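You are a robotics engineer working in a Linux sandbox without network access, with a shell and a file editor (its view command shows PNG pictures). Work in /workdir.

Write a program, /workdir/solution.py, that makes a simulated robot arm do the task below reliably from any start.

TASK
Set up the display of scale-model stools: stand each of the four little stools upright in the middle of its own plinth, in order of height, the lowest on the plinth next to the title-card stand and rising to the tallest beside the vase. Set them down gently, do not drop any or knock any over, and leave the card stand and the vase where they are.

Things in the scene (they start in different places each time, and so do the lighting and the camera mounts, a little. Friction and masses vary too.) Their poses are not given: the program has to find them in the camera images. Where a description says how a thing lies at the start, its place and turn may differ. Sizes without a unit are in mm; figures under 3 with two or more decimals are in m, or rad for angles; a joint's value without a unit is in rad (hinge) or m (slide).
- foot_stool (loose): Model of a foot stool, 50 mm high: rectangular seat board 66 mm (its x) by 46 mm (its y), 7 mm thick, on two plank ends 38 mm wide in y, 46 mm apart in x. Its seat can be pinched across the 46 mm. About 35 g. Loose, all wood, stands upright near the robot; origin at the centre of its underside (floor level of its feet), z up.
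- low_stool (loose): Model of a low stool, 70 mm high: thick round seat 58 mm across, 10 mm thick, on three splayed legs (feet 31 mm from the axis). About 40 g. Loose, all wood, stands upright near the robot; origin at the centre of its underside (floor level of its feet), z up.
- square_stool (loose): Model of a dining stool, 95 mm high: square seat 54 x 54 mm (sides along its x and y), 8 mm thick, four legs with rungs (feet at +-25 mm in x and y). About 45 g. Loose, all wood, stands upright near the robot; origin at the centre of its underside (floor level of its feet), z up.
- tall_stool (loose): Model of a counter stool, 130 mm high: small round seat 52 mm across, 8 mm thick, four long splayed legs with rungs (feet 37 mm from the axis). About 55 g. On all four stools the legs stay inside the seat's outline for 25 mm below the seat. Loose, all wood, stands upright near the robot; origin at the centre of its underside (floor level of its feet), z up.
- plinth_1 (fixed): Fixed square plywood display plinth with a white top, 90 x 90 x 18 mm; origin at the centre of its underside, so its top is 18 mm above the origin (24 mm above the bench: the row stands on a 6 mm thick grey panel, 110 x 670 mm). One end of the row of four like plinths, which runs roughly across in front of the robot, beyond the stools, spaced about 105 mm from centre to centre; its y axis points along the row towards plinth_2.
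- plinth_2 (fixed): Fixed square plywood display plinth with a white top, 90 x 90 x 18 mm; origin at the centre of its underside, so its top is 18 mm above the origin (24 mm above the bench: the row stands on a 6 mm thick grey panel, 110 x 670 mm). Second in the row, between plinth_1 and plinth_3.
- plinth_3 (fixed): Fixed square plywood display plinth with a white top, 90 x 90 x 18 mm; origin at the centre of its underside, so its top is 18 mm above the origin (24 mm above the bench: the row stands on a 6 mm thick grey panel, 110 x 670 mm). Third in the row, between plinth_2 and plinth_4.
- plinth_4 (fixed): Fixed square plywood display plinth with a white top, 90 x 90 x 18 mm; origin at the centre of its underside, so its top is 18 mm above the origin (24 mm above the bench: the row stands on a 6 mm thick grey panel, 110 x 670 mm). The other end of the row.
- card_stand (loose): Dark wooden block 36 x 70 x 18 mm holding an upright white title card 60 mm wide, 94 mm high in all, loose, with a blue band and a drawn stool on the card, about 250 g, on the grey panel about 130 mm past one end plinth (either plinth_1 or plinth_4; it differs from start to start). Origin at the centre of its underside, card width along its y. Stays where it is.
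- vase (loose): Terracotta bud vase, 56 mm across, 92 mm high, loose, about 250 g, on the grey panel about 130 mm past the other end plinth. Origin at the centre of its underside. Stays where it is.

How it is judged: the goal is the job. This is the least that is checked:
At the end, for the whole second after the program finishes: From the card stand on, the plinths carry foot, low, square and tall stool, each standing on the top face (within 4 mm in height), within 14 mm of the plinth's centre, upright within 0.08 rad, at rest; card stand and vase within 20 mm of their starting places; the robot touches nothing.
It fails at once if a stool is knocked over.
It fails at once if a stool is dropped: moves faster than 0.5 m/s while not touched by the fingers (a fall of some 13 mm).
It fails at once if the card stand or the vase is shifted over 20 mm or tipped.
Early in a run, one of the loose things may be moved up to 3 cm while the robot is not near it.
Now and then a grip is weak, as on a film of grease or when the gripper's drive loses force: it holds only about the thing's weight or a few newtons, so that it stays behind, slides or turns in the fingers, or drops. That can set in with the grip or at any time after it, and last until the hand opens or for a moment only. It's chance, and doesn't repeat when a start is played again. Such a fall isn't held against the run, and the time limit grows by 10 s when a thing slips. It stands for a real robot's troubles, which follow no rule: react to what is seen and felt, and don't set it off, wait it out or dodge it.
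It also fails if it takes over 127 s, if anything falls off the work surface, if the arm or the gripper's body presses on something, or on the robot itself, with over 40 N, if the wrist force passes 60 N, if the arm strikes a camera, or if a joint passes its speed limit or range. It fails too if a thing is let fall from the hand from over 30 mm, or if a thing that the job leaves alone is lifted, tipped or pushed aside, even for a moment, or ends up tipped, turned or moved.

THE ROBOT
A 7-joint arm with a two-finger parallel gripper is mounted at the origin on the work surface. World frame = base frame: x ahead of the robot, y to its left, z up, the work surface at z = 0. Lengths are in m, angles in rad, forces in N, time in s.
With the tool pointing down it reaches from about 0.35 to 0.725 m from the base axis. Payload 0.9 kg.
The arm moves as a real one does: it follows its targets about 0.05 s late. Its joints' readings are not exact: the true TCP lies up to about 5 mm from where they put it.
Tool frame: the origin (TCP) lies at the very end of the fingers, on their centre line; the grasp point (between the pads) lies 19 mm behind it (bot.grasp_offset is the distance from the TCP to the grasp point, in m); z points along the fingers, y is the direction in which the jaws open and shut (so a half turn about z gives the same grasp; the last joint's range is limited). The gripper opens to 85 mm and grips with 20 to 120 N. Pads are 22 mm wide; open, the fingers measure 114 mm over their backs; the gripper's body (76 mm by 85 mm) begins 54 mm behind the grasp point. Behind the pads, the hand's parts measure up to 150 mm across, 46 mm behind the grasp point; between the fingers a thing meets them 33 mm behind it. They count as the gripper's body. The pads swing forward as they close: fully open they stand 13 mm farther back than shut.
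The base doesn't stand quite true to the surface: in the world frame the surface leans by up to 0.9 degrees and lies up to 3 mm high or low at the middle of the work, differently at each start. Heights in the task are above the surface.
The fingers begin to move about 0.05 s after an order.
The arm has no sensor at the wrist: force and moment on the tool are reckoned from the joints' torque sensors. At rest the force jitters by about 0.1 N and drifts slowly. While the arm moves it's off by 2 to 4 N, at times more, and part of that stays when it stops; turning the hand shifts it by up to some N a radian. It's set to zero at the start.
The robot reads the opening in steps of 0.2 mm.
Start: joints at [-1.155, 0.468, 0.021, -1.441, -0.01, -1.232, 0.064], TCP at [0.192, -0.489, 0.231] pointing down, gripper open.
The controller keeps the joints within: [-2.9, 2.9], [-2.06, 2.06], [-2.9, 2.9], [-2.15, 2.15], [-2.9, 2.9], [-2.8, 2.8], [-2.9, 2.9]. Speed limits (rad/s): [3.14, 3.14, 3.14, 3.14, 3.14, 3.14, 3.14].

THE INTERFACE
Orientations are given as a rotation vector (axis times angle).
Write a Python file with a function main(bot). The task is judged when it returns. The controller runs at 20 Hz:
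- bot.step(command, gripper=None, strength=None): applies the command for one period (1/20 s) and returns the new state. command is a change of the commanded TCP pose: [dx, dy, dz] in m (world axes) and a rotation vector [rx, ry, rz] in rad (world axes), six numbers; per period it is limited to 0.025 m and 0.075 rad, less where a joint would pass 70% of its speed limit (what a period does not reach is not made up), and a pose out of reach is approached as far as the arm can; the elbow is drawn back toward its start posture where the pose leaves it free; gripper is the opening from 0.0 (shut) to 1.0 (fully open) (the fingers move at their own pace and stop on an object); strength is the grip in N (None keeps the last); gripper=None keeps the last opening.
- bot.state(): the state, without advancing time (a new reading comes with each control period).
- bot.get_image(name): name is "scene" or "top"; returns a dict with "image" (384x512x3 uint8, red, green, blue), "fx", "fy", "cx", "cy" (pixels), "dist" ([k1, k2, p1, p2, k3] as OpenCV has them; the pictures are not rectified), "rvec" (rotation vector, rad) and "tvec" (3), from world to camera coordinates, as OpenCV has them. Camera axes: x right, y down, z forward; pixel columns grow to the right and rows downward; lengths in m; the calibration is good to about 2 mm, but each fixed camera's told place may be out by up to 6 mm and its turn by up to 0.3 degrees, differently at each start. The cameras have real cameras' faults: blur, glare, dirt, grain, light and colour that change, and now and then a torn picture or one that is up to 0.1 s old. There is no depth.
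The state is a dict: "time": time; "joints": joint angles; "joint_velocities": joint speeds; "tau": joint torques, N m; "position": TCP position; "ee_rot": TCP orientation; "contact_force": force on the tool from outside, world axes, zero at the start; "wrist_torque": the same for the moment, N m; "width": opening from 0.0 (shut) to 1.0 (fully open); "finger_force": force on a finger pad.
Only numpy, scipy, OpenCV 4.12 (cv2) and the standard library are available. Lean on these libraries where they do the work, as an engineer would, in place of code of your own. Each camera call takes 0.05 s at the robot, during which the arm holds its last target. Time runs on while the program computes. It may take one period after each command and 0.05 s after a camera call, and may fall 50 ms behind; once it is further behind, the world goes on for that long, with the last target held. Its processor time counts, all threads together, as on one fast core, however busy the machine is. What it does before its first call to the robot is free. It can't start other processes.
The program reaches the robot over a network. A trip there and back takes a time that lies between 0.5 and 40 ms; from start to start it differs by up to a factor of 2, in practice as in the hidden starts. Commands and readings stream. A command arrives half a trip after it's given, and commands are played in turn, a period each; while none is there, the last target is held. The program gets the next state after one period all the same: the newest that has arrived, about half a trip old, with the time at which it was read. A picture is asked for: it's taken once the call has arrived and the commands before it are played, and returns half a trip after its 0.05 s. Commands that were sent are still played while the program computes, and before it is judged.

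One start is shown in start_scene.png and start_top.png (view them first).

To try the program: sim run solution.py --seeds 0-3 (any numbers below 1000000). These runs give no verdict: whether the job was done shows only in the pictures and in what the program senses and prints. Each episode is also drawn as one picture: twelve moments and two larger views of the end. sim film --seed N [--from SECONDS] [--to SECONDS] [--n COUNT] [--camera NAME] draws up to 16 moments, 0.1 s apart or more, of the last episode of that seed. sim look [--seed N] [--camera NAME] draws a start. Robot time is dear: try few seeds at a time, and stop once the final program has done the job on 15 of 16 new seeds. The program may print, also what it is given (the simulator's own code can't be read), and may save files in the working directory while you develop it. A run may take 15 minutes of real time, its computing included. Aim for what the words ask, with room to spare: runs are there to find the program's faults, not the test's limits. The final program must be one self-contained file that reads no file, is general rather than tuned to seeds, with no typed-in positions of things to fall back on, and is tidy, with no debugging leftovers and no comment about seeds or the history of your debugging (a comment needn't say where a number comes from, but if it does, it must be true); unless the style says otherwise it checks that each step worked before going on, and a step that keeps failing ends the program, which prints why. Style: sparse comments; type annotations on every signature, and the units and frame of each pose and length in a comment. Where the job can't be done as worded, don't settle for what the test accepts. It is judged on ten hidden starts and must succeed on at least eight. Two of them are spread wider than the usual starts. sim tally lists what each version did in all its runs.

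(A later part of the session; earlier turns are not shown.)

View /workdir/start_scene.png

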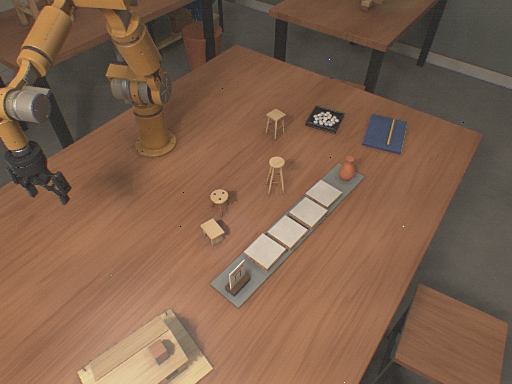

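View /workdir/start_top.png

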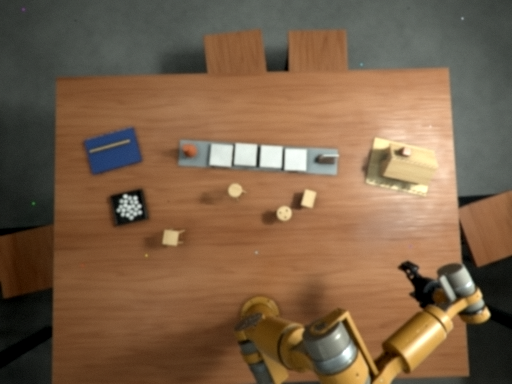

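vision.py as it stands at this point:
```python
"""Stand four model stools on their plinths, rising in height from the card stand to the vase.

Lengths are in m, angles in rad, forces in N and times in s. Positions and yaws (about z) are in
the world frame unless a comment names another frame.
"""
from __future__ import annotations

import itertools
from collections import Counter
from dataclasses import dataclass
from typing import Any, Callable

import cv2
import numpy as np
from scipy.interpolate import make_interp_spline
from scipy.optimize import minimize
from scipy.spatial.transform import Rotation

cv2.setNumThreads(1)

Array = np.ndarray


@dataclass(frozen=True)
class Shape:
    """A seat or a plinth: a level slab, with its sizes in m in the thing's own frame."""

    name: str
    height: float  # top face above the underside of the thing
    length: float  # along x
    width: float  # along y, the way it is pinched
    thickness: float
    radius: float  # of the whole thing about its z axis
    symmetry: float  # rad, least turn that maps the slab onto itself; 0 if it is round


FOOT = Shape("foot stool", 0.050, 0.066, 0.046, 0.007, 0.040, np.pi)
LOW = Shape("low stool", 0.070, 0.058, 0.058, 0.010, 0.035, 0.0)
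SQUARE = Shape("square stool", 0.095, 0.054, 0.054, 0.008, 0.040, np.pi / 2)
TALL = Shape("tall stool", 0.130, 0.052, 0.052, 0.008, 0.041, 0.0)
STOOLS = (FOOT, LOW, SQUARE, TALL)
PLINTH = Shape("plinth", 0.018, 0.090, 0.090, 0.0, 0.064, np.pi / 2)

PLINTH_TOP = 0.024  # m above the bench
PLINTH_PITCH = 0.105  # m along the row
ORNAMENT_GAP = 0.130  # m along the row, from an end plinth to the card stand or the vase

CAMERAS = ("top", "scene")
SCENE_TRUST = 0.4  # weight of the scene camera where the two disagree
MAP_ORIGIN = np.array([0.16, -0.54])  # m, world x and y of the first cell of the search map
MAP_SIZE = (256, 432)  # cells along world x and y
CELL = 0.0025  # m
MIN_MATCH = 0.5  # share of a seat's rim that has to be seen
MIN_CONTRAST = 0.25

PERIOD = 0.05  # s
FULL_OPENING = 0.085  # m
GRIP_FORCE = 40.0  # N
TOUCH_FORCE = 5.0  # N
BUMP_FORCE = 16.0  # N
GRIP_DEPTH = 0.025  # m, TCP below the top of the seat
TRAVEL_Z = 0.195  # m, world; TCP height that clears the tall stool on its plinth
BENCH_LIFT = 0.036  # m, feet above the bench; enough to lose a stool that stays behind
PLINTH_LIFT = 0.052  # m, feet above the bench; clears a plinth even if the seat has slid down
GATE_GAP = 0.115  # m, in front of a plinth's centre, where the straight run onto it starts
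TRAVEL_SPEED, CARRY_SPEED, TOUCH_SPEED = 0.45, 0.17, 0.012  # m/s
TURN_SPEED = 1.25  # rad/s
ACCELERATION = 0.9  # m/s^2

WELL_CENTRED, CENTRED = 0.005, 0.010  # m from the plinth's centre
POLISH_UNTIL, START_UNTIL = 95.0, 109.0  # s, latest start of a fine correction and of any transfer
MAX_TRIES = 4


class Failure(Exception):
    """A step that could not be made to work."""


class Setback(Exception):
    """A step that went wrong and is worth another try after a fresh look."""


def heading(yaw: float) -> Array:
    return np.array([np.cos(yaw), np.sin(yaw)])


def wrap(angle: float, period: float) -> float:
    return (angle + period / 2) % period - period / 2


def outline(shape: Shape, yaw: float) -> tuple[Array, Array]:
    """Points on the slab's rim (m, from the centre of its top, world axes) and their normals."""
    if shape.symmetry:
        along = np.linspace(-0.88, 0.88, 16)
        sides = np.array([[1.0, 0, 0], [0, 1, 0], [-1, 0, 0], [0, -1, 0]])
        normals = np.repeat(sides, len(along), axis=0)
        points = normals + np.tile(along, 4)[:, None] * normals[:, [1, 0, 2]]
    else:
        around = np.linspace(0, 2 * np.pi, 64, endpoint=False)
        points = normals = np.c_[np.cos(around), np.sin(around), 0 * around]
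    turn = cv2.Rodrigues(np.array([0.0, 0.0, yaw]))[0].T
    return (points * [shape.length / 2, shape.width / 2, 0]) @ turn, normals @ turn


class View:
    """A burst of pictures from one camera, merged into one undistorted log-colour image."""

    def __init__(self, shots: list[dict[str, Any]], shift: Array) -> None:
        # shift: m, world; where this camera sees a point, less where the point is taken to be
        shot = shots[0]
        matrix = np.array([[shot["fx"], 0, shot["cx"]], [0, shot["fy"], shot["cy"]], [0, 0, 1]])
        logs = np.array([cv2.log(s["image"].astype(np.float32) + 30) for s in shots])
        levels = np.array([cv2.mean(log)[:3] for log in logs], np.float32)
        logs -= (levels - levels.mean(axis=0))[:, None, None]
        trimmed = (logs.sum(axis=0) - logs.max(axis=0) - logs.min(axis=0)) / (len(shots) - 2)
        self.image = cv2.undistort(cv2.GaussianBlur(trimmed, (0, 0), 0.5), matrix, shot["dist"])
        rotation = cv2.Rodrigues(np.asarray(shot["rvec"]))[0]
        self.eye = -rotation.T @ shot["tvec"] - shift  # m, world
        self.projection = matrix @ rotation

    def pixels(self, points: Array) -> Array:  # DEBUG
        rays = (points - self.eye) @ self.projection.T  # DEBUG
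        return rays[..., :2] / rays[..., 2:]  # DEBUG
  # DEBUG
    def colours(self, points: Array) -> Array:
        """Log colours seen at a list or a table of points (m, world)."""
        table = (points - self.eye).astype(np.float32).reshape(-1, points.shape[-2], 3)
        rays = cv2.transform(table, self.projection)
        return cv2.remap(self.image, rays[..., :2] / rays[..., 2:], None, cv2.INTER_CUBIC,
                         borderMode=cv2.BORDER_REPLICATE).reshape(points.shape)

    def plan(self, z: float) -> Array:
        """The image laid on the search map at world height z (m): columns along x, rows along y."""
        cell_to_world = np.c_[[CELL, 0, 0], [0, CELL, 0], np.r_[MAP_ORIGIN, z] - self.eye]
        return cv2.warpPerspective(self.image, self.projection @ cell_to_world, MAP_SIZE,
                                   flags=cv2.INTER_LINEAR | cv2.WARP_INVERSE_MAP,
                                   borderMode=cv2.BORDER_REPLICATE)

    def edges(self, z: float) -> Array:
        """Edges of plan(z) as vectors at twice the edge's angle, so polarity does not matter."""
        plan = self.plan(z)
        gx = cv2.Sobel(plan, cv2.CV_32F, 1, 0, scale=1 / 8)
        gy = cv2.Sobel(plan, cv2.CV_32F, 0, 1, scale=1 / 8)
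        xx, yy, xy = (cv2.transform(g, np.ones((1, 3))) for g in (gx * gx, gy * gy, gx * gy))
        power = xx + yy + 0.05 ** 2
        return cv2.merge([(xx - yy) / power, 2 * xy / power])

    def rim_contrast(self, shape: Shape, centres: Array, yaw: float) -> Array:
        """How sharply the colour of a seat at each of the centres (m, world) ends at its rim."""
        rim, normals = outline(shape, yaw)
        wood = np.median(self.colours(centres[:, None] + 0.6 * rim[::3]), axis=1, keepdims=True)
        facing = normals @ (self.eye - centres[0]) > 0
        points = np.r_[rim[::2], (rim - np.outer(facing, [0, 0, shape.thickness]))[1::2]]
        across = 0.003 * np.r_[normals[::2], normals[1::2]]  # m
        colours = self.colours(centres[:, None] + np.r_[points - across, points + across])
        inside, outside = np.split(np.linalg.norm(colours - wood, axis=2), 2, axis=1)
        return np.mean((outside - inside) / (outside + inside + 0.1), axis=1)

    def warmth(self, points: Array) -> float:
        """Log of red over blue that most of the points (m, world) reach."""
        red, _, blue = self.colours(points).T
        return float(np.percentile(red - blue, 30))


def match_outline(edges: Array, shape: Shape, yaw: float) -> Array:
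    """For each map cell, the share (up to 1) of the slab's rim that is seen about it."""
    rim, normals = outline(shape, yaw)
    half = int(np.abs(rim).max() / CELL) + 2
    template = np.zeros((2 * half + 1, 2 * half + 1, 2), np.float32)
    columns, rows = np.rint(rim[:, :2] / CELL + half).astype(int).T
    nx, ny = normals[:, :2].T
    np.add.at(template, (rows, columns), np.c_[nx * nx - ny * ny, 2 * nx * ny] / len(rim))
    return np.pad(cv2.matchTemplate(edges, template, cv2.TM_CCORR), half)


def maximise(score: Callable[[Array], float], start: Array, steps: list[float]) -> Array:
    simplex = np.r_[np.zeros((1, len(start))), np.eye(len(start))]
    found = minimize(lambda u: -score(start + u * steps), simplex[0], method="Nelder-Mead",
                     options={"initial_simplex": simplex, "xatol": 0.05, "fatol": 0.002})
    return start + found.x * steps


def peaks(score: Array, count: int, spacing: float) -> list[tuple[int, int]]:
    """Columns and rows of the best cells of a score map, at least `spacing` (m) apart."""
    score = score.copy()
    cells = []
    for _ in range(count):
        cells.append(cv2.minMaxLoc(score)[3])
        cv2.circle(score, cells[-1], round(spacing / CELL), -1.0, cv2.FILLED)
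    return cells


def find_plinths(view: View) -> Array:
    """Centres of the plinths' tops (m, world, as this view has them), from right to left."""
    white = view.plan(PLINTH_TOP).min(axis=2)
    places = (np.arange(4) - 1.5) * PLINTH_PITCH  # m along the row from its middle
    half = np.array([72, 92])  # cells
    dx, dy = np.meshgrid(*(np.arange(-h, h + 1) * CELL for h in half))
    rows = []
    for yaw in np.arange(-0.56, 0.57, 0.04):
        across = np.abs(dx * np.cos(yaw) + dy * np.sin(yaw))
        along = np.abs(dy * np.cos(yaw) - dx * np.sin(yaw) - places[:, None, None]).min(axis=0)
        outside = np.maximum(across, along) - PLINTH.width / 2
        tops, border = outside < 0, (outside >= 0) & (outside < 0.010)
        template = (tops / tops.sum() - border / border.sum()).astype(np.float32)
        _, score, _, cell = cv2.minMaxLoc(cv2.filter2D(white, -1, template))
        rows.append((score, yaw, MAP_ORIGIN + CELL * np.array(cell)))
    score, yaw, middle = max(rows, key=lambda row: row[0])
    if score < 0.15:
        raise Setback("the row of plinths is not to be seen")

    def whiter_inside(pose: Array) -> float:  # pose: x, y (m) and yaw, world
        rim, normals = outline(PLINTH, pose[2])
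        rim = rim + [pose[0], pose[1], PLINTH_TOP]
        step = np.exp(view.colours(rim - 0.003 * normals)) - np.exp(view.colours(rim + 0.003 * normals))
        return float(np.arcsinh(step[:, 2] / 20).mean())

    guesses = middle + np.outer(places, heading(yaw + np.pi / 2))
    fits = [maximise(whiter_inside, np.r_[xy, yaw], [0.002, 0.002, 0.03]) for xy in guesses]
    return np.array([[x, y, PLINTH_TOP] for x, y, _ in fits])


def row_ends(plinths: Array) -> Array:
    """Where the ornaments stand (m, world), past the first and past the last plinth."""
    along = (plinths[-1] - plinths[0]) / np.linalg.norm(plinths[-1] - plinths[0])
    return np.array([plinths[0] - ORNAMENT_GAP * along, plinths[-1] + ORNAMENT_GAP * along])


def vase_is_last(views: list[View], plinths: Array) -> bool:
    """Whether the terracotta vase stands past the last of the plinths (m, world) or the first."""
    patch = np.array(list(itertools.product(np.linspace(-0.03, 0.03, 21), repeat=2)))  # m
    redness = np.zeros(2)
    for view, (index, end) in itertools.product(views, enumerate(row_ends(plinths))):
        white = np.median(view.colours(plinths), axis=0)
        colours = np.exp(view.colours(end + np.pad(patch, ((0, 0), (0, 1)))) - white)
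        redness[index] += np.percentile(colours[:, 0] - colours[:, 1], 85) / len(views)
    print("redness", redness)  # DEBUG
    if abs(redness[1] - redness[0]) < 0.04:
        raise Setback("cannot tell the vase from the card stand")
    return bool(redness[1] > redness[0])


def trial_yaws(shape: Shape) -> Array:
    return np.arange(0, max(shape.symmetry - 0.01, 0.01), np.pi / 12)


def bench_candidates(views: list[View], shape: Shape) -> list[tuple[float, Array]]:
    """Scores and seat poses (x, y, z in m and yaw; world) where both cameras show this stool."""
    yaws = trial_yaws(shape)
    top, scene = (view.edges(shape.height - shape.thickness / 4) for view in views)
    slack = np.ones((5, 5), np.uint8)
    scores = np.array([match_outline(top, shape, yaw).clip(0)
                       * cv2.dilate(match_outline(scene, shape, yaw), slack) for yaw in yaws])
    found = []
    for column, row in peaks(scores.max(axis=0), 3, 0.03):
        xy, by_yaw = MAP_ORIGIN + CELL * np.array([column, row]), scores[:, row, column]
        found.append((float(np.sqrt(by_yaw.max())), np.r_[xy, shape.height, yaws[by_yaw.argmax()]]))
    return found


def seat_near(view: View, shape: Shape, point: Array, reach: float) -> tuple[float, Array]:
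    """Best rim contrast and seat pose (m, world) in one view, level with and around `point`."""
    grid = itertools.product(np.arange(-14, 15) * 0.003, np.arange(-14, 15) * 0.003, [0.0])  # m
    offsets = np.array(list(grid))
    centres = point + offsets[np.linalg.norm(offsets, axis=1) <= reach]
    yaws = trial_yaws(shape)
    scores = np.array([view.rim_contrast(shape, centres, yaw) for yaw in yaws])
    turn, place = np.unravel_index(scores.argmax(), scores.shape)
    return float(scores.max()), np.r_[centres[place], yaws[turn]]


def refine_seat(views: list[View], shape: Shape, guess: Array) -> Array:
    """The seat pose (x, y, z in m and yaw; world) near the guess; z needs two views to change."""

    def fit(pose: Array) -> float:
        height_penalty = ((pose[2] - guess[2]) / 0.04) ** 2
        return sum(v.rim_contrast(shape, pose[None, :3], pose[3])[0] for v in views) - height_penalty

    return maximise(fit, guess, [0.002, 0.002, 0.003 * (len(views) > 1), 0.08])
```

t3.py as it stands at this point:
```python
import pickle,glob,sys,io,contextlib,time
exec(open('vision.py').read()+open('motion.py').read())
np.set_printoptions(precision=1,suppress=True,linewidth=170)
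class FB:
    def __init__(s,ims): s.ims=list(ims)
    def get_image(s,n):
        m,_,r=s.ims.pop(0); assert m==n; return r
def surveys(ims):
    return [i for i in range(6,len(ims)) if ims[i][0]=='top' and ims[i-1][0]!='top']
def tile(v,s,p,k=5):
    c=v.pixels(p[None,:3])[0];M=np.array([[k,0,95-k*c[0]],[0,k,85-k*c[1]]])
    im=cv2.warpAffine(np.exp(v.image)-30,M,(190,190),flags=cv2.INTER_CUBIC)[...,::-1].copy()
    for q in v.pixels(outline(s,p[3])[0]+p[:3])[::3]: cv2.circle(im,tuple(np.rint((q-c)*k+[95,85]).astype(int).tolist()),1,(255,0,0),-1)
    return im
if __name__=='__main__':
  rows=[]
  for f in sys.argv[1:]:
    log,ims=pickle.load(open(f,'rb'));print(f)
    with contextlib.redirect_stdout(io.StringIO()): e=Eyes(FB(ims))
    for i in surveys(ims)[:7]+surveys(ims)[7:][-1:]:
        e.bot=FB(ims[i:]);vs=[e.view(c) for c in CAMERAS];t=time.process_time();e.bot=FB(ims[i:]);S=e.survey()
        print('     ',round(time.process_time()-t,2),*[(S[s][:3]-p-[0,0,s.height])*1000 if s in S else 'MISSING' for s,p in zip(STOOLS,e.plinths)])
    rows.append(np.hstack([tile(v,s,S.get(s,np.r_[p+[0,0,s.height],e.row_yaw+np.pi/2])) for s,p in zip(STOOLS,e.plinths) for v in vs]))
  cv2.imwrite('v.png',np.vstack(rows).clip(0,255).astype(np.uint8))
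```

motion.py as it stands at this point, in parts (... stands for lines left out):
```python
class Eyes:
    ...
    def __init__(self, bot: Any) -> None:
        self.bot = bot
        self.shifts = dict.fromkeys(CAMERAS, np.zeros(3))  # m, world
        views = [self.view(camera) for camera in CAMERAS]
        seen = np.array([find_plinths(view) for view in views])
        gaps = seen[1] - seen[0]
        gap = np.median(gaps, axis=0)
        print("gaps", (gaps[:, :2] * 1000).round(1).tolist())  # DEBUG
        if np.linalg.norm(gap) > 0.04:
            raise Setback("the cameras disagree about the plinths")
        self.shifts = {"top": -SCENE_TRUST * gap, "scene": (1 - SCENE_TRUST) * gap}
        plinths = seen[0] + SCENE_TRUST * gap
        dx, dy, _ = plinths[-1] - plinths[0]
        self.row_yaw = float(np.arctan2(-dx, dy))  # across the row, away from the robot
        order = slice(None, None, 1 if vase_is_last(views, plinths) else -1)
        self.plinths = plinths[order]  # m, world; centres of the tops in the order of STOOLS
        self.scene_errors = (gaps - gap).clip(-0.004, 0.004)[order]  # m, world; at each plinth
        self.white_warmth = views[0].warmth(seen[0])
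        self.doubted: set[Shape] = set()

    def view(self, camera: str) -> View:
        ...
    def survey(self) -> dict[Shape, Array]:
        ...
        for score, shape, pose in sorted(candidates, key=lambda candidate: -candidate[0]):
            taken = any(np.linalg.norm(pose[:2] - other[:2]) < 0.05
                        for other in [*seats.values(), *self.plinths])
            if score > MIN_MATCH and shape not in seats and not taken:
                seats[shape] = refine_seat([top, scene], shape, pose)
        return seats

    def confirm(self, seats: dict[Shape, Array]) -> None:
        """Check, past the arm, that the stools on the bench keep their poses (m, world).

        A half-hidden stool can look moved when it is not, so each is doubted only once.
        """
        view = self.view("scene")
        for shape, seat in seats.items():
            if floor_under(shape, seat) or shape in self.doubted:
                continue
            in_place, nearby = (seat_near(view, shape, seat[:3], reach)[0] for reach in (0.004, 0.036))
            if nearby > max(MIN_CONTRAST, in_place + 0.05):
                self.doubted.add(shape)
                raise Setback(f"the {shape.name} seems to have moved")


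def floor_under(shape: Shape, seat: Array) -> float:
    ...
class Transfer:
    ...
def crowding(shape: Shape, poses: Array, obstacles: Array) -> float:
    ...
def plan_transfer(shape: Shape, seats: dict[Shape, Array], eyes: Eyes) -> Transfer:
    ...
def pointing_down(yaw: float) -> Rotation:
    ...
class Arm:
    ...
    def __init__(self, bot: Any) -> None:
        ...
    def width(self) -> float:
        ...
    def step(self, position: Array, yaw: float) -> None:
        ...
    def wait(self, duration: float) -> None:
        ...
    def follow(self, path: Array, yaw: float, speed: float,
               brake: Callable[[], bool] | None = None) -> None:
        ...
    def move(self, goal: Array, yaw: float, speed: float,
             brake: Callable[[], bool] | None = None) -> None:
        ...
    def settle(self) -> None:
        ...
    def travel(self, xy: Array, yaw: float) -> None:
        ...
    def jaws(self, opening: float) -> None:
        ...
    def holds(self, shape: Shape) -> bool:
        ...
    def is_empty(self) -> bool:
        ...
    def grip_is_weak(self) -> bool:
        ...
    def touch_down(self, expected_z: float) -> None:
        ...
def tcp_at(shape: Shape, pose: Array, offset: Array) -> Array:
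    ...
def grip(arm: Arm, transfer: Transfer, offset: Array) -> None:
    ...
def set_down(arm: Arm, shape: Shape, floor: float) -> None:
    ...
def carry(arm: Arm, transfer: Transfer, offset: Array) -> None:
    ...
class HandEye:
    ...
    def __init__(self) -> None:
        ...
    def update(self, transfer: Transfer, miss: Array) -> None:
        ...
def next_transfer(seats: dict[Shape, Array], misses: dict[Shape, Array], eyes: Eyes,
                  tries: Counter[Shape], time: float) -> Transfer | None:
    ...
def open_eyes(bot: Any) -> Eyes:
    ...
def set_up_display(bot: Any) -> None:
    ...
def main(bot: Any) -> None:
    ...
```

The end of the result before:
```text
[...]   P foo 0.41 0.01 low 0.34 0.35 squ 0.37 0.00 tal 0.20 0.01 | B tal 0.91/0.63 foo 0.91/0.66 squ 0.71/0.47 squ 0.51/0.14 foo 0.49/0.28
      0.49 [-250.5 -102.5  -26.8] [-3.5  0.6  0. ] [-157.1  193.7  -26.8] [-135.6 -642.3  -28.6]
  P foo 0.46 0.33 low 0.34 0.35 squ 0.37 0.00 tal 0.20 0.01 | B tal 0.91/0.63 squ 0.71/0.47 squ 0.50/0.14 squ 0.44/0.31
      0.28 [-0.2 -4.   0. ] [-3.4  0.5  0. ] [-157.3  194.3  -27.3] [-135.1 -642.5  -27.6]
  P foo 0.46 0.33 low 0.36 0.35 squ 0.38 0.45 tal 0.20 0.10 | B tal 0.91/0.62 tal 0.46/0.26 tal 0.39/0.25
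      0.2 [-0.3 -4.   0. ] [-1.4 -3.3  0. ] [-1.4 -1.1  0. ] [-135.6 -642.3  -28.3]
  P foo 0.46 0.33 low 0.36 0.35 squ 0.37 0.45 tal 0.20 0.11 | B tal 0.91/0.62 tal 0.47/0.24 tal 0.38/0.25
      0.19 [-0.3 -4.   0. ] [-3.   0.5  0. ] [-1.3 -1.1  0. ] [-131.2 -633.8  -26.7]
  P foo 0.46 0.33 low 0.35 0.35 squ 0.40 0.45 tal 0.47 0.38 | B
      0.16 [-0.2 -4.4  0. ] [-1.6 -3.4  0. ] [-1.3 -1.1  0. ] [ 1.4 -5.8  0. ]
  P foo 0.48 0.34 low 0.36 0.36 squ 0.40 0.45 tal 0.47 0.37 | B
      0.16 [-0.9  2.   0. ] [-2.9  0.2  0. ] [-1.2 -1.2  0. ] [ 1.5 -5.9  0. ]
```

```bash
cd /workdir; python3 - <<'E'
s=open('vision.py').read()
a=s.index('    def warmth');b=s.index('def match_outline')
s=s[:a]+'''    def warmth(self, points: Array) -> Array:
        """Log of red over blue at the points (m, world): high on wood, nil on a plinth."""
        return self.colours(points) @ [1, 0, -1]


'''+s[b:]
a=s.index('def seat_near');b=s.index('def refine_seat')
s=s[:a]+'''def around(point: Array, reach: float) -> Array:
    """A level grid of points (m, world) within `reach` (m) of a point."""
    ticks = np.arange(-12, 13) * 0.003  # m
    offsets = np.array(list(itertools.product(ticks, ticks, [0.0])))
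    return point + offsets[np.linalg.norm(offsets, axis=1) <= reach]


def best_seat(view: View, shape: Shape, centres: Array) -> tuple[float, Array]:
    """Highest rim contrast among the centres (m, world), and its seat pose (x, y, z, yaw)."""
    yaws = trial_yaws(shape)
    scores = np.array([view.rim_contrast(shape, centres, yaw) for yaw in yaws])
    turn, place = np.unravel_index(scores.argmax(), scores.shape)
    return float(scores.max()), np.r_[centres[place], yaws[turn]]


'''+s[b:]
open('vision.py','w').write(s)
s=open('motion.py').read()
a=s.index('    def survey');b=s.index('    def confirm')
s=s[:a]+'''    def on_plinth(self, top: View, scene: View, shape: Shape) -> Array | None:
        """The seat pose (m, world) of the stool, if it stands on its own plinth.

        From above, a seat blurs into its plinth's edges, so that view only has to show new wood.
        """
        index = STOOLS.index(shape)
        centres = around(self.plinths[index] + [0, 0, shape.height], 0.033)
        cores = centres[:, None] + 0.5 * outline(shape, 0.0)[0]
        wooden = np.median(top.warmth(cores) - self.empty_row.warmth(cores), axis=1) > 0.12
        if not wooden.any():
            return None
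        contrast, pose = best_seat(scene, shape, centres[wooden])
        print(" %sP %.2f" % (shape.name[:3], contrast), end="")  # DEBUG
        if contrast < MIN_CONTRAST:
            return None
        return refine_seat([scene], shape, pose) - np.r_[self.scene_errors[index], 0]

    def survey(self) -> dict[Shape, Array]:
        """Seat poses (x, y, z of the top in m and yaw; world) of the stools seen upright."""
        top, scene = (self.view(camera) for camera in CAMERAS)
        seats = {shape: pose for shape in STOOLS
                 if (pose := self.on_plinth(top, scene, shape)) is not None}
        candidates = [(score, shape, pose) for shape in STOOLS if shape not in seats
                      for score, pose in bench_candidates([top, scene], shape)]
        for score, shape, pose in sorted(candidates, key=lambda candidate: -candidate[0]):
            taken = any(np.linalg.norm(pose[:2] - other[:2]) < 0.05
                        for other in [*seats.values(), *self.plinths])
            if score > MIN_MATCH and shape not in seats and not taken:
                pose = refine_seat([top, scene], shape, pose)
                print(" %s %.2f/%.2f" % (shape.name[:3], score, scene.rim_contrast(shape, pose[None, :3], pose[3])[0]), end="")  # DEBUG
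                if scene.rim_contrast(shape, pose[None, :3], pose[3])[0] > MIN_CONTRAST:
                    seats[shape] = pose
        print()  # DEBUG
        return seats

'''+s[b:]
s=s.replace("self.white_warmth = views[0].warmth(seen[0])","self.empty_row = views[0]")
s=s.replace("(seat_near(view, shape, seat[:3], reach)[0] for reach in (0.004, 0.036))","(best_seat(view, shape, around(seat[:3], reach))[0]\n                                for reach in (0.004, 0.036))")
s=s.replace("if nearby > max(MIN_CONTRAST, in_place + 0.05):","if nearby > max(MIN_CONTRAST, in_place) + 0.07:\n                print('  confirm', in_place, nearby)  # DEBUG")
open('motion.py','w').write(s)
E
sed -i 's/WELL_CENTRED, CENTRED = 0.005/WELL_CENTRED, CENTRED = 0.006/' vision.py
python3 t3.py data/run_* | grep -c MISSING;python3 t3.py data/run_* | grep -E '^ [a-z]'
```

```bash
cd /workdir; cat vision.py motion.py logwrap.py > dev.py; sim run dev.py --seeds 4-9 | tee r1.txt
```

```text
0
 tal 0.88/0.51 low 0.88/0.51 squ 0.76/0.60 foo 0.75/0.68
 low 0.89/0.51 tal 0.88/0.51 squ 0.76/0.60 foo 0.76/0.67
 lowP 0.44 tal 0.88/0.51 squ 0.76/0.60 foo 0.76/0.67
 lowP 0.44 squP 0.44 tal 0.88/0.50 foo 0.76/0.66
 fooP 0.44 lowP 0.44 squP 0.42 tal 0.88/0.51
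 fooP 0.44 lowP 0.42 squP 0.43 tal 0.88/0.50
 fooP 0.45 lowP 0.43 squP 0.45 talP 0.47
 fooP 0.46 lowP 0.42 squP 0.44 talP 0.46
 talP 0.04 low 0.89/0.56 foo 0.69/0.53 squ 0.67/0.53 tal 0.66/0.60
 fooP 0.40 talP 0.04 low 0.89/0.54 tal 0.67/0.60 squ 0.67/0.51
 fooP 0.40 lowP 0.45 talP 0.06 tal 0.69/0.57 squ 0.66/0.52
 fooP 0.41 lowP 0.46 talP 0.53 squ 0.65/0.51
 fooP 0.44 lowP 0.48 squP 0.43 talP 0.52
 fooP 0.42 lowP 0.48 squP 0.46 talP 0.48
 fooP 0.44 lowP 0.47 squP 0.42 talP 0.52
 fooP 0.42 lowP 0.49 squP 0.43 talP 0.53
 tal 0.90/0.52 foo 0.88/0.68 low 0.88/0.48 squ 0.79/0.59
 tal 0.90/0.53 foo 0.88/0.67 low 0.88/0.49 squ 0.74/0.55
 tal 0.89/0.55 low 0.88/0.50 foo 0.88/0.67 squ 0.73/0.55
 talP 0.43 low 0.88/0.49 foo 0.87/0.68 squ 0.74/0.54
 lowP 0.39 talP 0.43 foo 0.87/0.68 squ 0.74/0.56
 fooP 0.62 lowP 0.41 talP 0.43 squ 0.74/0.55
 fooP 0.62 lowP 0.42 squP 0.51 talP 0.41
 low 0.94/0.57 tal 0.91/0.64 foo 0.90/0.69 squ 0.71/0.57
 lowP 0.34 tal 0.91/0.62 foo 0.91/0.70 squ 0.71/0.57
 fooP 0.46 lowP 0.34 tal 0.91/0.63 squ 0.71/0.57
 fooP 0.46 lowP 0.36 squP 0.38 tal 0.91/0.62
 fooP 0.46 lowP 0.36 squP 0.37 tal 0.91/0.63
 fooP 0.46 lowP 0.35 squP 0.40 talP 0.47
 fooP 0.48 lowP 0.36 squP 0.40 talP 0.47
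```

```text
seed 4: ran (86.24 s, 2.3 s of it while the program computed)
  peaks (forces smoothed over 0.04 s; joint_speed as a share of its limit): {'wrist_N': 9.46, 'joint_speed': 0.34}
  printed:
    LOG /workdir/data/run_9534579744.pkl
    gaps [[-1.3, 4.9], [-2.5, 5.8], [-3.4, 5.6], [-4.6, 6.9]]
    redness [0.2574 0.0596]
     low 0.90/0.49 tal 0.85/0.54 squ 0.76/0.57 foo 0.76/0.58
    T 1.4 {'foo': [-177.1, -365.2, 0.0], 'low': [-223.0, 21.9, 1.4], 'squ': [-263.6, 284.2, 4.7], 'tal': [-152.4, 17.0, -1.6]} off [0. 0.]
      plan low stool 0.4 5 [ 0.429   0.0928  0.036  -1.4021] [ 0.652   0.0709  0.052  -1.4021]
      grip 55.8 41.9 7.2917
      touch -1.4 [-0.9  0.7  0.2 -0.2  0.3  0.9  1.5  6.4]
     lowP 0.38 tal 0.84/0.54 foo 0.75/0.56 squ 0.74/0.57
    T 18.7 {'foo': [-185.4, -349.7, 0.7], 'low': [-6.3, -2.8, 24.0], 'squ': [-263.3, 283.6, 5.0], 'tal': [-152.8, 17.3, -2.2]} off [5.2438 0.8931]
      plan tall stool 0.59 5 [ 0.5333 -0.1214  0.036  -1.4021] [ 0.6861 -0.1387  0.052  -1.4021]
      grip 49.7 40.9 23.2667
      touch -9.8 [1.8 0.5 0.  0.3 1.2 4.6 5.5 7.4]
     lowP 0.42 talP 0.38 foo 0.75/0.52 squ 0.74/0.58
    T 34.4 {'foo': [-185.1, -349.8, 1.1], 'low': [-6.3, -2.8, 24.0], 'squ': [-263.2, 283.2, 5.4], 'tal': [-1.3, -3.7, 24.0]} off [6.0841 1.0362]
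      plan foot stool 0.51 5 [ 0.4476 -0.1747  0.036  -0.636 ] [ 0.6326  0.1751  0.052  -1.4021]
      grip 45.1 40.9 39.6917
      touch 3.4 [-0.3  0.4  0.9  0.1  0.6  1.2  3.9  5.6]
     fooP 0.40 lowP 0.44 talP 0.41 squ 0.75/0.60
    T 53.0 {'foo': [2.0, -0.7, 24.0], 'low': [-6.3, -2.7, 24.0], 'squ': [-263.7, 283.7, 5.2], 'tal': [-1.4, -3.4, 24.0]} off [5.5443 2.0129]
      plan square stool 0.6 5 [ 0.4038  0.2524  0.036  -1.2186] [ 0.6675 -0.0313  0.052  -1.4021]
      grip 53.1 41.6 59.1333
      touch -2.0 [ 0.5  0.6  0.7 -0.2  1.1  1.4  5.3  6.9]
     fooP 0.39 lowP 0.49 squP 0.42 talP 0.37
    T 72.0 {'foo': [1.8, -0.3, 24.0], 'low': [-6.4, -2.8, 24.0], 'squ': [-1.2, 2.1, 24.0], 'tal': [-1.4, -3.8, 24.0]} off [5.6746 1.8552]
      plan low stool 0.0 3 [ 0.6457  0.0681  0.036  -1.4021] [ 0.652   0.0709  0.036  -1.4021]
      grip 55.8 41.2 77.4167
      touch -1.2 [ 0.5  0.   0.5  0.3 -0.5 -0.9 -0.1  5.1]
     fooP 0.40 lowP 0.40 squP 0.42 talP 0.40
    T 84.8 {'foo': [1.9, -0.3, 24.0], 'low': [0.2, 0.9, 24.0], 'squ': [-1.5, 2.1, 24.0], 'tal': [-1.9, -3.2, 24.0]} off [5.6004 1.8841]
    Done: all four stools are seen standing in the middle of their plinths.
seed 5: ran (108.57 s, 3.01 s of it while the program computed)
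  peaks (forces smoothed over 0.04 s; joint_speed as a share of its limit): {'wrist_N': 10.1, 'joint_speed': 0.35}
  printed:
    LOG /workdir/data/run_9534579744.pkl
    gaps [[1.4, -2.9], [0.3, -1.3], [-1.6, -2.1], [-2.8, 0.4]]
    redness [0.0803 0.277 ]
     low 0.88/0.51 squ 0.86/0.65 tal 0.82/0.44 foo 0.66/0.49
    T 1.4 {'foo': [-106.4, 370.2, 6.5], 'low': [-216.1, -171.7, -2.4], 'squ': [-150.8, -436.3, -5.5], 'tal': [-195.1, -21.6, -0.7]} off [0. 0.]
      plan low stool 0.4 5 [ 0.4381 -0.1621  0.036  -1.634 ] [ 0.6542  0.0096  0.052  -1.634 ]
      confirm -0.03377034515142441 0.49571698904037476
    Looking again: the low stool seems to have moved.
      at 3.775 0.08498307962529274 0.0
     low 0.90/0.53 squ 0.87/0.65 tal 0.80/0.45 foo 0.69/0.51
    T 6.7 {'foo': [-107.3, 371.8, 4.6], 'low': [-197.3, -186.7, -3.0], 'squ': [-150.8, -436.7, -4.9], 'tal': [-194.8, -22.4, 0.1]} off [0. 0.]
      plan low stool 0.4 5 [ 0.4569 -0.1771  0.036  -1.634 ] [ 0.6542  0.0096  0.052  -1.634 ]
      grip 55.6 41.7 11.525
      touch 3.4 [-0.8 -0.7 -0.8 -1.3 -0.1  2.4  4.6  6.9]
     lowP 0.39 squ 0.87/0.65 tal 0.78/0.41 foo 0.70/0.53
    T 23.3 {'foo': [-107.4, 371.2, 4.4], 'low': [-3.0, -2.4, 24.0], 'squ': [-151.2, -436.4, -5.6], 'tal': [-195.0, -19.8, -1.3]} off [ 2.3033 -0.1458]
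      plan square stool 0.75 6 [ 0.5178 -0.3263  0.036   1.0422] [0.669  0.11   0.052  1.5076]
      grip 52.9 41.8 29.0083
      touch 4.6 [ 0.4 -0.5  0.3 -0.1  0.4  0.6  3.4  6. ]
     lowP 0.41 squP 0.45 tal 0.81/0.43 foo 0.66/0.49
    T 43.7 {'foo': [-106.8, 370.4, 5.9], 'low': [-3.5, -2.4, 24.0], 'squ': [-0.2, 1.9, 24.0], 'tal': [-194.9, -20.5, -0.8]} off [ 2.6987 -0.8533]
      plan tall stool 1.24 5 [ 0.4777  0.1951  0.102  -1.634 ] [ 0.6726  0.2156  0.102  -1.634 ]
      grip 51.5 3.1 49.0917
    Looking again: the grip on the tall stool is weak.
      at 49.0917 0.05148870023419204 3.116240620147437
     lowP 0.38 squP 0.41 tal 0.78/0.44 foo 0.69/0.49
    T 54.4 {'foo': [-106.7, 370.6, 6.2], 'low': [-2.9, -2.7, 24.0], 'squ': [-0.4, 2.0, 24.0], 'tal': [-196.1, -21.0, -0.7]} off [ 2.6987 -0.8533]
      plan tall stool 1.24 5 [ 0.4765  0.1946  0.102  -1.634 ] [ 0.6726  0.2156  0.102  -1.634 ]
      grip 49.5 40.8 59.8167
      touch -0.2 [-0.8  0.7  0.2 -0.1 -0.6  1.7  4.1  6.8]
     lowP 0.39 squP 0.44 talP 0.52 foo 0.78/0.58
    T 71.7 {'foo': [-109.3, 375.3, 1.7], 'low': [-3.1, -2.8, 24.0], 'squ': [-0.1, 1.4, 24.0], 'tal': [2.5, -4.5, 24.0]} off [ 1.8968 -0.9479]
      plan foot stool 0.63 6 [ 0.5434  0.2759  0.036  -0.0955] [ 0.6527 -0.0994  0.052  -1.634 ]
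      grip 45.1 40.9 78.4917
      touch -5.6 [-0.3  0.1  0.4 -0.8 -0.6 -0.4  3.4  5.7]
     fooP 0.42 lowP 0.40 squP 0.42 talP 0.51
    T 92.1 {'foo': [-2.3, -6.7, 24.0], 'low': [-3.3, -2.9, 24.0], 'squ': [-0.3, 1.8, 24.0], 'tal': [2.5, -4.6, 24.0]} off [2.9724 3.9402]
      plan foot stool 0.0 3 [ 0.6504 -0.1061  0.036   1.4713] [ 0.6527 -0.0994  0.036   1.5076]
      grip 44.9 40.8 98.7
      touch -0.6 [ 0.7  1.6  1.1  0.3 -0.2  0.3  0.3  7.6]
     fooP 0.43 lowP 0.40 squP 0.46 talP 0.49
    T 107.1 {'foo': [-1.7, 2.3, 24.0], 'low': [-3.4, -2.4, 24.0], 'squ': [0.7, 1.0, 24.0], 'tal': [2.5, -3.8, 24.0]} off [3.2908 3.6609]
    Done: all four stools are seen standing in the middle of their plinths.
seed 6: ran (74.05 s, 1.93 s of it while the program computed)
  peaks (forces smoothed over 0.04 s; joint_speed as a share of its limit): {'wrist_N': 6.26, 'joint_speed': 0.36}
  printed:
    LOG /workdir/data/run_9534481989.pkl
    gaps [[1.7, 4.4], [1.7, 5.3], [1.7, 4.5], [1.5, 5.9]]
    redness [0.2977 0.0656]
     low 0.93/0.59 tal 0.92/0.63 foo 0.87/0.68 squ 0.70/0.53
    T 1.4 {'foo': [-210.0, -14.9, 1.5], 'low': [-122.7, -12.9, -1.1], 'squ': [-225.6, 450.8, 2.7], 'tal': [-250.2, -81.2, -0.9]} off [0. 0.]
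      plan low stool 0.45 5 [ 0.5298  0.012   0.036  -1.4518] [ 0.6525  0.0249  0.052  -1.7136]
      grip 55.8 42.0 7.1667
      touch -0.8 [ 0.4  0.6 -0.4 -0.7 -0.6  0.2  0.7  6.8]
     lowP 0.44 tal 0.92/0.63 foo 0.86/0.67 squ 0.70/0.52
    T 17.7 {'foo': [-227.5, -24.0, 2.0], 'low': [-2.3, -1.6, 24.0], 'squ': [-226.2, 451.2, 2.3], 'tal': [-249.2, -81.8, 0.1]} off [ 1.931  -0.0804]
      plan foot stool 0.51 5 [0.4375 0.1056 0.036  0.3041] [0.665  0.1297 0.052  1.428 ]
      grip 45.1 41.0 24.0333
      touch -2.0 [1.2 1.7 1.6 1.7 1.  0.2 1.4 8.4]
     fooP 0.51 lowP 0.42 tal 0.92/0.64 squ 0.70/0.53
    T 36.3 {'foo': [-0.8, 0.4, 24.0], 'low': [-1.9, -1.4, 24.0], 'squ': [-225.7, 450.8, 2.7], 'tal': [-250.6, -80.9, -1.7]} off [ 2.2766 -0.1432]
      plan square stool 0.52 5 [0.4078 0.3747 0.036  0.9152] [ 0.6336 -0.0761  0.052   1.428 ]
      grip 53.1 41.7 42.85
      touch -3.8 [-0.6 -0.1  0.8  0.4 -0.6 -0.  -0.3  5.2]
     fooP 0.50 lowP 0.44 squP 0.49 tal 0.92/0.64
    T 57.7 {'foo': [-0.7, 0.5, 24.0], 'low': [-2.1, -1.8, 24.0], 'squ': [-0.2, 0.4, 24.0], 'tal': [-250.1, -81.4, -0.9]} off [ 2.3811 -0.1398]
      plan tall stool 0.56 5 [ 0.3701 -0.2629  0.036  -1.7136] [ 0.6203 -0.1815  0.052  -1.7136]
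      grip 49.7 41.0 61.6917
      touch -2.6 [-1.   0.1  1.1  1.3  0.3  0.3  5.1  6.2]
     fooP 0.50 lowP 0.43 squP 0.49 talP 0.56
    T 72.6 {'foo': [-0.7, 0.8, 24.0], 'low': [-1.9, -1.4, 24.0], 'squ': [-0.3, -0.1, 24.0], 'tal': [1.4, -0.8, 24.0]} off [ 2.0216 -0.3975]
    Done: all four stools are seen standing in the middle of their plinths.
seed 7: ran (83.08 s, 2.24 s of it while the program computed)
  peaks (forces smoothed over 0.04 s; joint_speed as a share of its limit): {'wrist_N': 6.83, 'joint_speed': 0.42}
  printed:
    LOG /workdir/data/run_9534590074.pkl
    gaps [[-2.5, 5.2], [-2.3, 7.4], [-2.6, 7.5], [-3.3, 9.2]]
    redness [0.0813 0.2875]
     low 0.91/0.54 tal 0.87/0.54 squ 0.85/0.64 foo 0.79/0.67
    T 1.4 {'foo': [-110.1, 197.7, -0.6], 'low': [-219.0, -23.5, -3.2], 'squ': [-171.1, -401.2, -2.7], 'tal': [-219.5, 117.7, 0.6]} off [0. 0.]
      plan tall stool 0.44 5 [ 0.4513  0.2918  0.036  -1.6956] [ 0.6708  0.174   0.052  -1.6956]
      confirm 0.06325609982013702 0.4934920370578766
    Looking again: the tall stool seems to have moved.
      at 5.225 0.08498307962529274 0.0
     low 0.91/0.54 tal 0.87/0.54 squ 0.85/0.64 foo 0.79/0.67
    T 9.6 {'foo': [-110.3, 198.0, -0.7], 'low': [-219.1, -23.7, -2.4], 'squ': [-172.0, -400.8, -3.5], 'tal': [-195.9, 125.9, 0.7]} off [0. 0.]
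      plan tall stool 0.44 5 [ 0.4749  0.2999  0.036  -1.6956] [ 0.6708  0.174   0.052  -1.6956]
      grip 49.7 40.8 15.475
      touch -1.4 [ 1.1  0.5  0.7 -0.2  0.8  2.4  3.9  6.4]
     talP 0.54 low 0.91/0.55 squ 0.84/0.64 foo 0.79/0.67
    T 27.2 {'foo': [-109.5, 197.0, 0.5], 'low': [-218.9, -23.5, -2.4], 'squ': [-171.7, -400.2, -2.8], 'tal': [-1.1, 0.7, 24.0]} off [ 0.9051 -0.1135]
      plan foot stool 0.76 5 [ 0.5219  0.0576  0.058  -0.1009] [ 0.6315 -0.1394  0.058   1.446 ]
      grip 45.1 41.0 33.15
      touch -1.4 [0.1 0.1 0.1 0.5 0.6 1.8 1.4 6. ]
     fooP 0.44 talP 0.53 low 0.91/0.54 squ 0.85/0.63
    T 45.9 {'foo': [-2.2, 2.6, 24.0], 'low': [-218.9, -23.6, -2.2], 'squ': [-171.8, -400.5, -3.3], 'tal': [-1.2, 0.6, 24.0]} off [ 2.0095 -1.1595]
      plan low stool 0.48 5 [ 0.4241 -0.0544  0.036  -1.6956] [ 0.643  -0.0308  0.052  -1.6956]
      grip 55.6 42.1 50.9
      touch 1.6 [-1.6 -0.7 -0.3 -0.6  0.3 -0.3  3.2  6.1]
     fooP 0.47 lowP 0.50 talP 0.53 squ 0.85/0.64
    T 61.5 {'foo': [-2.2, 2.6, 24.0], 'low': [-0.6, -2.9, 24.0], 'squ': [-172.2, -400.4, -3.3], 'tal': [-0.9, 0.5, 24.0]} off [ 2.0959 -1.1057]
      plan square stool 0.72 6 [ 0.4836 -0.3297  0.036   1.1273] [0.6558 0.0706 0.052  1.446 ]
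      grip 52.9 41.7 67.225
      touch 5.2 [ 0.5 -0.1  0.9  0.8  1.6  1.2  4.9  5.8]
     fooP 0.47 lowP 0.53 squP 0.48 talP 0.53
    T 81.7 {'foo': [-2.2, 2.6, 24.0], 'low': [-0.7, -2.3, 24.0], 'squ': [-1.2, 2.1, 24.0], 'tal': [-1.1, 0.6, 24.0]} off [ 2.56  -0.888]
    Done: all four stools are seen standing in the middle of their plinths.
seed 8: ran (108.38 s, 2.18 s of it while the program computed)
  peaks (forces smoothed over 0.04 s; joint_speed as a share of its limit): {'wrist_N': 8.43, 'joint_speed': 0.39}
  printed:
    LOG /workdir/data/run_9625007896.pkl
    gaps [[8.5, -2.0], [8.3, -2.9], [8.5, -4.3], [8.7, -5.4]]
    redness [0.0952 0.284 ]
     low 0.94/0.64 tal 0.94/0.61 squ 0.87/0.56 foo 0.84/0.70
    T 1.3 {'foo': [-104.2, 192.2, -1.1], 'low': [-157.3, -3.5, -1.1], 'squ': [-282.4, 262.0, -4.4], 'tal': [-269.6, -441.0, -0.2]} off [0. 0.]
      plan square stool 0.75 5 [0.3331 0.2986 0.08   1.253 ] [0.6155 0.0366 0.08   1.4543]
      confirm 0.22111091017723083 0.6299516558647156
    Looking again: the foot stool seems to have moved.
      at 5.3583 0.08498307962529274 0.0
     tal 0.94/0.61 low 0.94/0.64 squ 0.87/0.58 foo 0.84/0.71
    T 9.8 {'foo': [-87.6, 196.8, -1.1], 'low': [-157.4, -3.1, -1.6], 'squ': [-283.7, 262.2, -5.7], 'tal': [-269.7, -441.0, -0.6]} off [0. 0.]
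      plan low stool 0.81 5 [ 0.4425 -0.0695  0.08   -1.6873] [ 0.5998 -0.0663  0.08   -1.6873]
      grip 55.6 42.0 14.6667
      touch -0.8 [ 0.2 -0.4 -1.4 -0.5  0.  -0.5 -0.1  5.1]
     lowP 0.51 tal 0.94/0.62 squ 0.87/0.56 foo 0.84/0.70
    T 25.1 {'foo': [-87.2, 196.8, -0.9], 'low': [4.0, -3.7, 24.0], 'squ': [-282.6, 262.7, -4.8], 'tal': [-269.6, -441.2, -0.2]} off [-3.5098  0.4107]
      plan foot stool 0.6 5 [0.4989 0.0261 0.036  0.3538] [ 0.5861 -0.1706  0.052   1.4543]
      grip 44.9 41.1 31.15
      touch 1.6 [ 0.8  1.1 -0.2  1.4  2.4  0.6  4.   6. ]
     fooP 0.52 lowP 0.51 tal 0.94/0.62 squ 0.87/0.58
    T 43.3 {'foo': [-1.3, -3.5, 24.0], 'low': [4.0, -3.7, 24.0], 'squ': [-284.2, 262.7, -6.0], 'tal': [-269.6, -441.0, -0.3]} off [-3.3507  3.8109]
      plan square stool 0.48 5 [0.3313 0.2992 0.036  1.2695] [0.6155 0.0366 0.052  1.4543]
      grip 52.9 41.6 49.6667
      touch -1.4 [-0.8 -0.7 -1.  -0.4 -0.7 -0.2  3.7  6.7]
     fooP 0.52 lowP 0.53 squP 0.41 tal 0.94/0.62
    T 62.8 {'foo': [-1.2, -3.7, 24.0], 'low': [4.1, -3.3, 24.0], 'squ': [-0.5, -2.5, 24.0], 'tal': [-269.8, -441.0, -0.4]} off [-3.4164  3.8361]
      plan tall stool 0.54 5 [ 0.3529 -0.2986  0.036  -1.6873] [ 0.6228  0.1424  0.052  -1.6873]
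      grip 49.7 41.0 66.65
      touch -2.6 [ 1.1 -0.3 -0.1 -0.6 -0.2  1.7  4.7  8.1]
     fooP 0.52 lowP 0.53 squP 0.46 talP 0.52
    T 81.2 {'foo': [-1.2, -3.7, 24.0], 'low': [4.0, -3.1, 24.0], 'squ': [0.5, -2.1, 24.0], 'tal': [0.9, -6.9, 24.0]} off [-3.8301  3.5454]
      plan tall stool 0.0 3 [ 0.6237  0.1354  0.036  -1.6873] [ 0.6228  0.1424  0.036  -1.6873]
      grip 49.5 41.2 86.4583
      touch -14.4 [-0.3  0.4  0.8  0.8  1.3  1.2  0.4  0.6]
    Looking again: the grip on the tall stool gave way.
      at 89.1083 0.05077605386416862 10.607330568707312
     fooP 0.52 lowP 0.53 squP 0.46 talP 0.54
    T 94.3 {'foo': [-1.1, -3.5, 24.0], 'low': [4.0, -3.2, 24.0], 'squ': [0.2, -1.8, 24.0], 'tal': [0.5, -6.6, 24.0]} off [-3.8301  3.5454]
      plan tall stool 0.0 3 [ 0.6232  0.1358  0.036  -1.6873] [ 0.6228  0.1424  0.036  -1.6873]
      grip 49.5 41.2 99.6
      touch -1.2 [-0.5 -0.4 -0.3 -0.2  1.   0.9  4.2  6.4]
     fooP 0.52 lowP 0.53 squP 0.44 talP 0.55
    T 107.0 {'foo': [-1.3, -3.6, 24.0], 'low': [4.0, -3.2, 24.0], 'squ': [0.1, -2.0, 24.0], 'tal': [0.8, 0.8, 24.0]} off [-3.9684  3.4482]
    Done: all four stools are seen standing in the middle of their plinths.
seed 9: ran (107.87 s, 3.39 s of it while the program computed)
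  peaks (forces smoothed over 0.04 s; joint_speed as a share of its limit): {'wrist_N': 6.92, 'joint_speed': 0.34}
  printed:
    LOG /workdir/data/run_9633835920.pkl
    gaps [[-7.8, 2.6], [-8.2, 2.0], [-9.1, 2.7], [-9.2, 2.6]]
    redness [0.2576 0.063 ]
     low 0.88/0.60 foo 0.82/0.75 tal 0.78/0.40 squ 0.76/0.56
    T 1.4 {'foo': [-118.4, -524.5, -0.8], 'low': [-152.9, -252.1, 0.1], 'squ': [-172.4, 331.9, 0.7], 'tal': [-232.0, 252.9, -1.3]} off [0. 0.]
      plan low stool 0.75 5 [ 0.5017 -0.1771  0.058  -1.4426] [ 0.6545  0.075   0.058  -1.4426]
      confirm 0.028322184458374977 0.5264125466346741
    Looking again: the low stool seems to have moved.
      at 3.8083 0.08498307962529274 0.0
     low 0.87/0.61 tal 0.83/0.39 foo 0.82/0.74 squ 0.72/0.59
    T 6.8 {'foo': [-118.1, -524.4, -0.5], 'low': [-166.9, -231.8, -1.5], 'squ': [-172.2, 332.2, 0.6], 'tal': [-230.9, 252.4, 0.1]} off [0. 0.]
      plan low stool 0.76 5 [ 0.4876 -0.1568  0.058  -1.4426] [ 0.6545  0.075   0.058  -1.4426]
      grip 55.8 42.0 11.6417
      touch -3.2 [-1.  -1.1 -1.1 -2.  -1.4 -1.4  2.5  4.5]
     lowP 0.38 tal 0.82/0.39 foo 0.82/0.75 squ 0.72/0.59
    T 23.9 {'foo': [-118.0, -524.4, -0.3], 'low': [1.3, -3.8, 24.0], 'squ': [-172.0, 331.6, 0.9], 'tal': [-230.9, 252.4, -0.1]} off [-0.6413 -0.0827]
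      plan tall stool 0.44 5 [ 0.4511  0.1218  0.036  -1.4426] [ 0.682  -0.1306  0.052  -1.4426]
      grip 49.7 41.1 29.1083
      touch -14.2 [-1.2 -1.3 -1.4 -1.2 -2.  -1.4 -2.1 -2.5]
    Looking again: the grip on the tall stool gave way.
      at 32.1583 0.05113237704918032 1.42684028527583
     lowP 0.38 tal 0.84/0.45 foo 0.82/0.74 squ 0.72/0.59
    T 37.5 {'foo': [-118.3, -524.4, -0.7], 'low': [1.2, -4.1, 24.0], 'squ': [-172.0, 331.6, 1.0], 'tal': [-231.1, 252.2, -0.7]} off [-0.6413 -0.0827]
      plan tall stool 0.44 5 [ 0.4509  0.1216  0.036  -1.4426] [ 0.682  -0.1306  0.052  -1.4426]
      grip 49.7 41.1 42.7
      touch -0.8 [-0.6 -1.7 -1.5 -1.2 -1.4 -1.1  2.5  4.1]
     lowP 0.39 talP 0.42 foo 0.82/0.74 squ 0.71/0.59
    T 54.8 {'foo': [-118.0, -524.5, -0.1], 'low': [1.2, -4.0, 24.0], 'squ': [-172.0, 331.8, 0.8], 'tal': [-0.7, -1.5, 24.0]} off [-0.2291 -0.0295]
      plan foot stool 0.57 6 [ 0.5245 -0.3483  0.036   0.5358] [0.6425 0.1762 0.052  1.699 ]
      grip 45.6 4.6 60.5333
    Looking again: the grip on the foot stool is weak.
      at 60.5333 0.04560936768149883 4.647349119186401
     lowP 0.38 talP 0.42 foo 0.79/0.75 squ 0.71/0.60
    T 65.7 {'foo': [-118.9, -522.4, 1.0], 'low': [1.2, -4.2, 24.0], 'squ': [-172.2, 331.8, 0.7], 'tal': [1.4, 0.2, 24.0]} off [-0.2291 -0.0295]
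      plan foot stool 0.57 6 [ 0.5236 -0.3462  0.036   0.5201] [0.6425 0.1762 0.052  1.699 ]
      grip 44.9 40.9 71.4083
      touch -4.4 [-0.5 -0.6 -1.6 -0.9 -1.4 -0.9 -0.1  5.7]
     fooP 0.52 lowP 0.46 talP 0.43 squ 0.71/0.60
    T 87.4 {'foo': [0.9, -0.1, 24.0], 'low': [1.3, -4.2, 24.0], 'squ': [-172.0, 331.7, 0.8], 'tal': [1.7, 0.2, 24.0]} off [-0.503  -0.0833]
      plan square stool 0.79 5 [ 0.4966  0.3032  0.036  -0.6194] [ 0.6686 -0.0285  0.052  -1.4426]
      grip 52.9 41.8 93.5917
      touch 3.4 [-1.9 -2.5 -2.7 -2.3 -1.2 -0.5  3.3  5.2]
     fooP 0.52 lowP 0.46 squP 0.24 talP 0.44
    T 106.0 {'foo': [0.8, -0.2, 24.0], 'low': [1.2, -4.2, 24.0], 'tal': [-0.7, -1.9, 24.0]} off [-0.503  -0.0833]
     fooP 0.52 lowP 0.46 squP 0.26 talP 0.41
    T 106.5 {'foo': [0.7, -0.0, 24.0], 'low': [1.1, -4.0, 24.0], 'squ': [-0.2, 1.3, 24.0], 'tal': [-0.8, -1.6, 24.0]} off [-0.503  -0.0833]
    Done: all four stools are seen standing in the middle of their plinths.
seed 4 drawn, picture: /workdir/pics/film_20_4.png
seed 5 drawn, picture: /workdir/pics/film_20_5.png
seed 6 drawn, picture: /workdir/pics/film_20_6.png
seed 7 drawn, picture: /workdir/pics/film_20_7.png
seed 8 drawn, picture: /workdir/pics/film_20_8.png
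seed 9 drawn, picture: /workdir/pics/film_20_9.png
6 run
```

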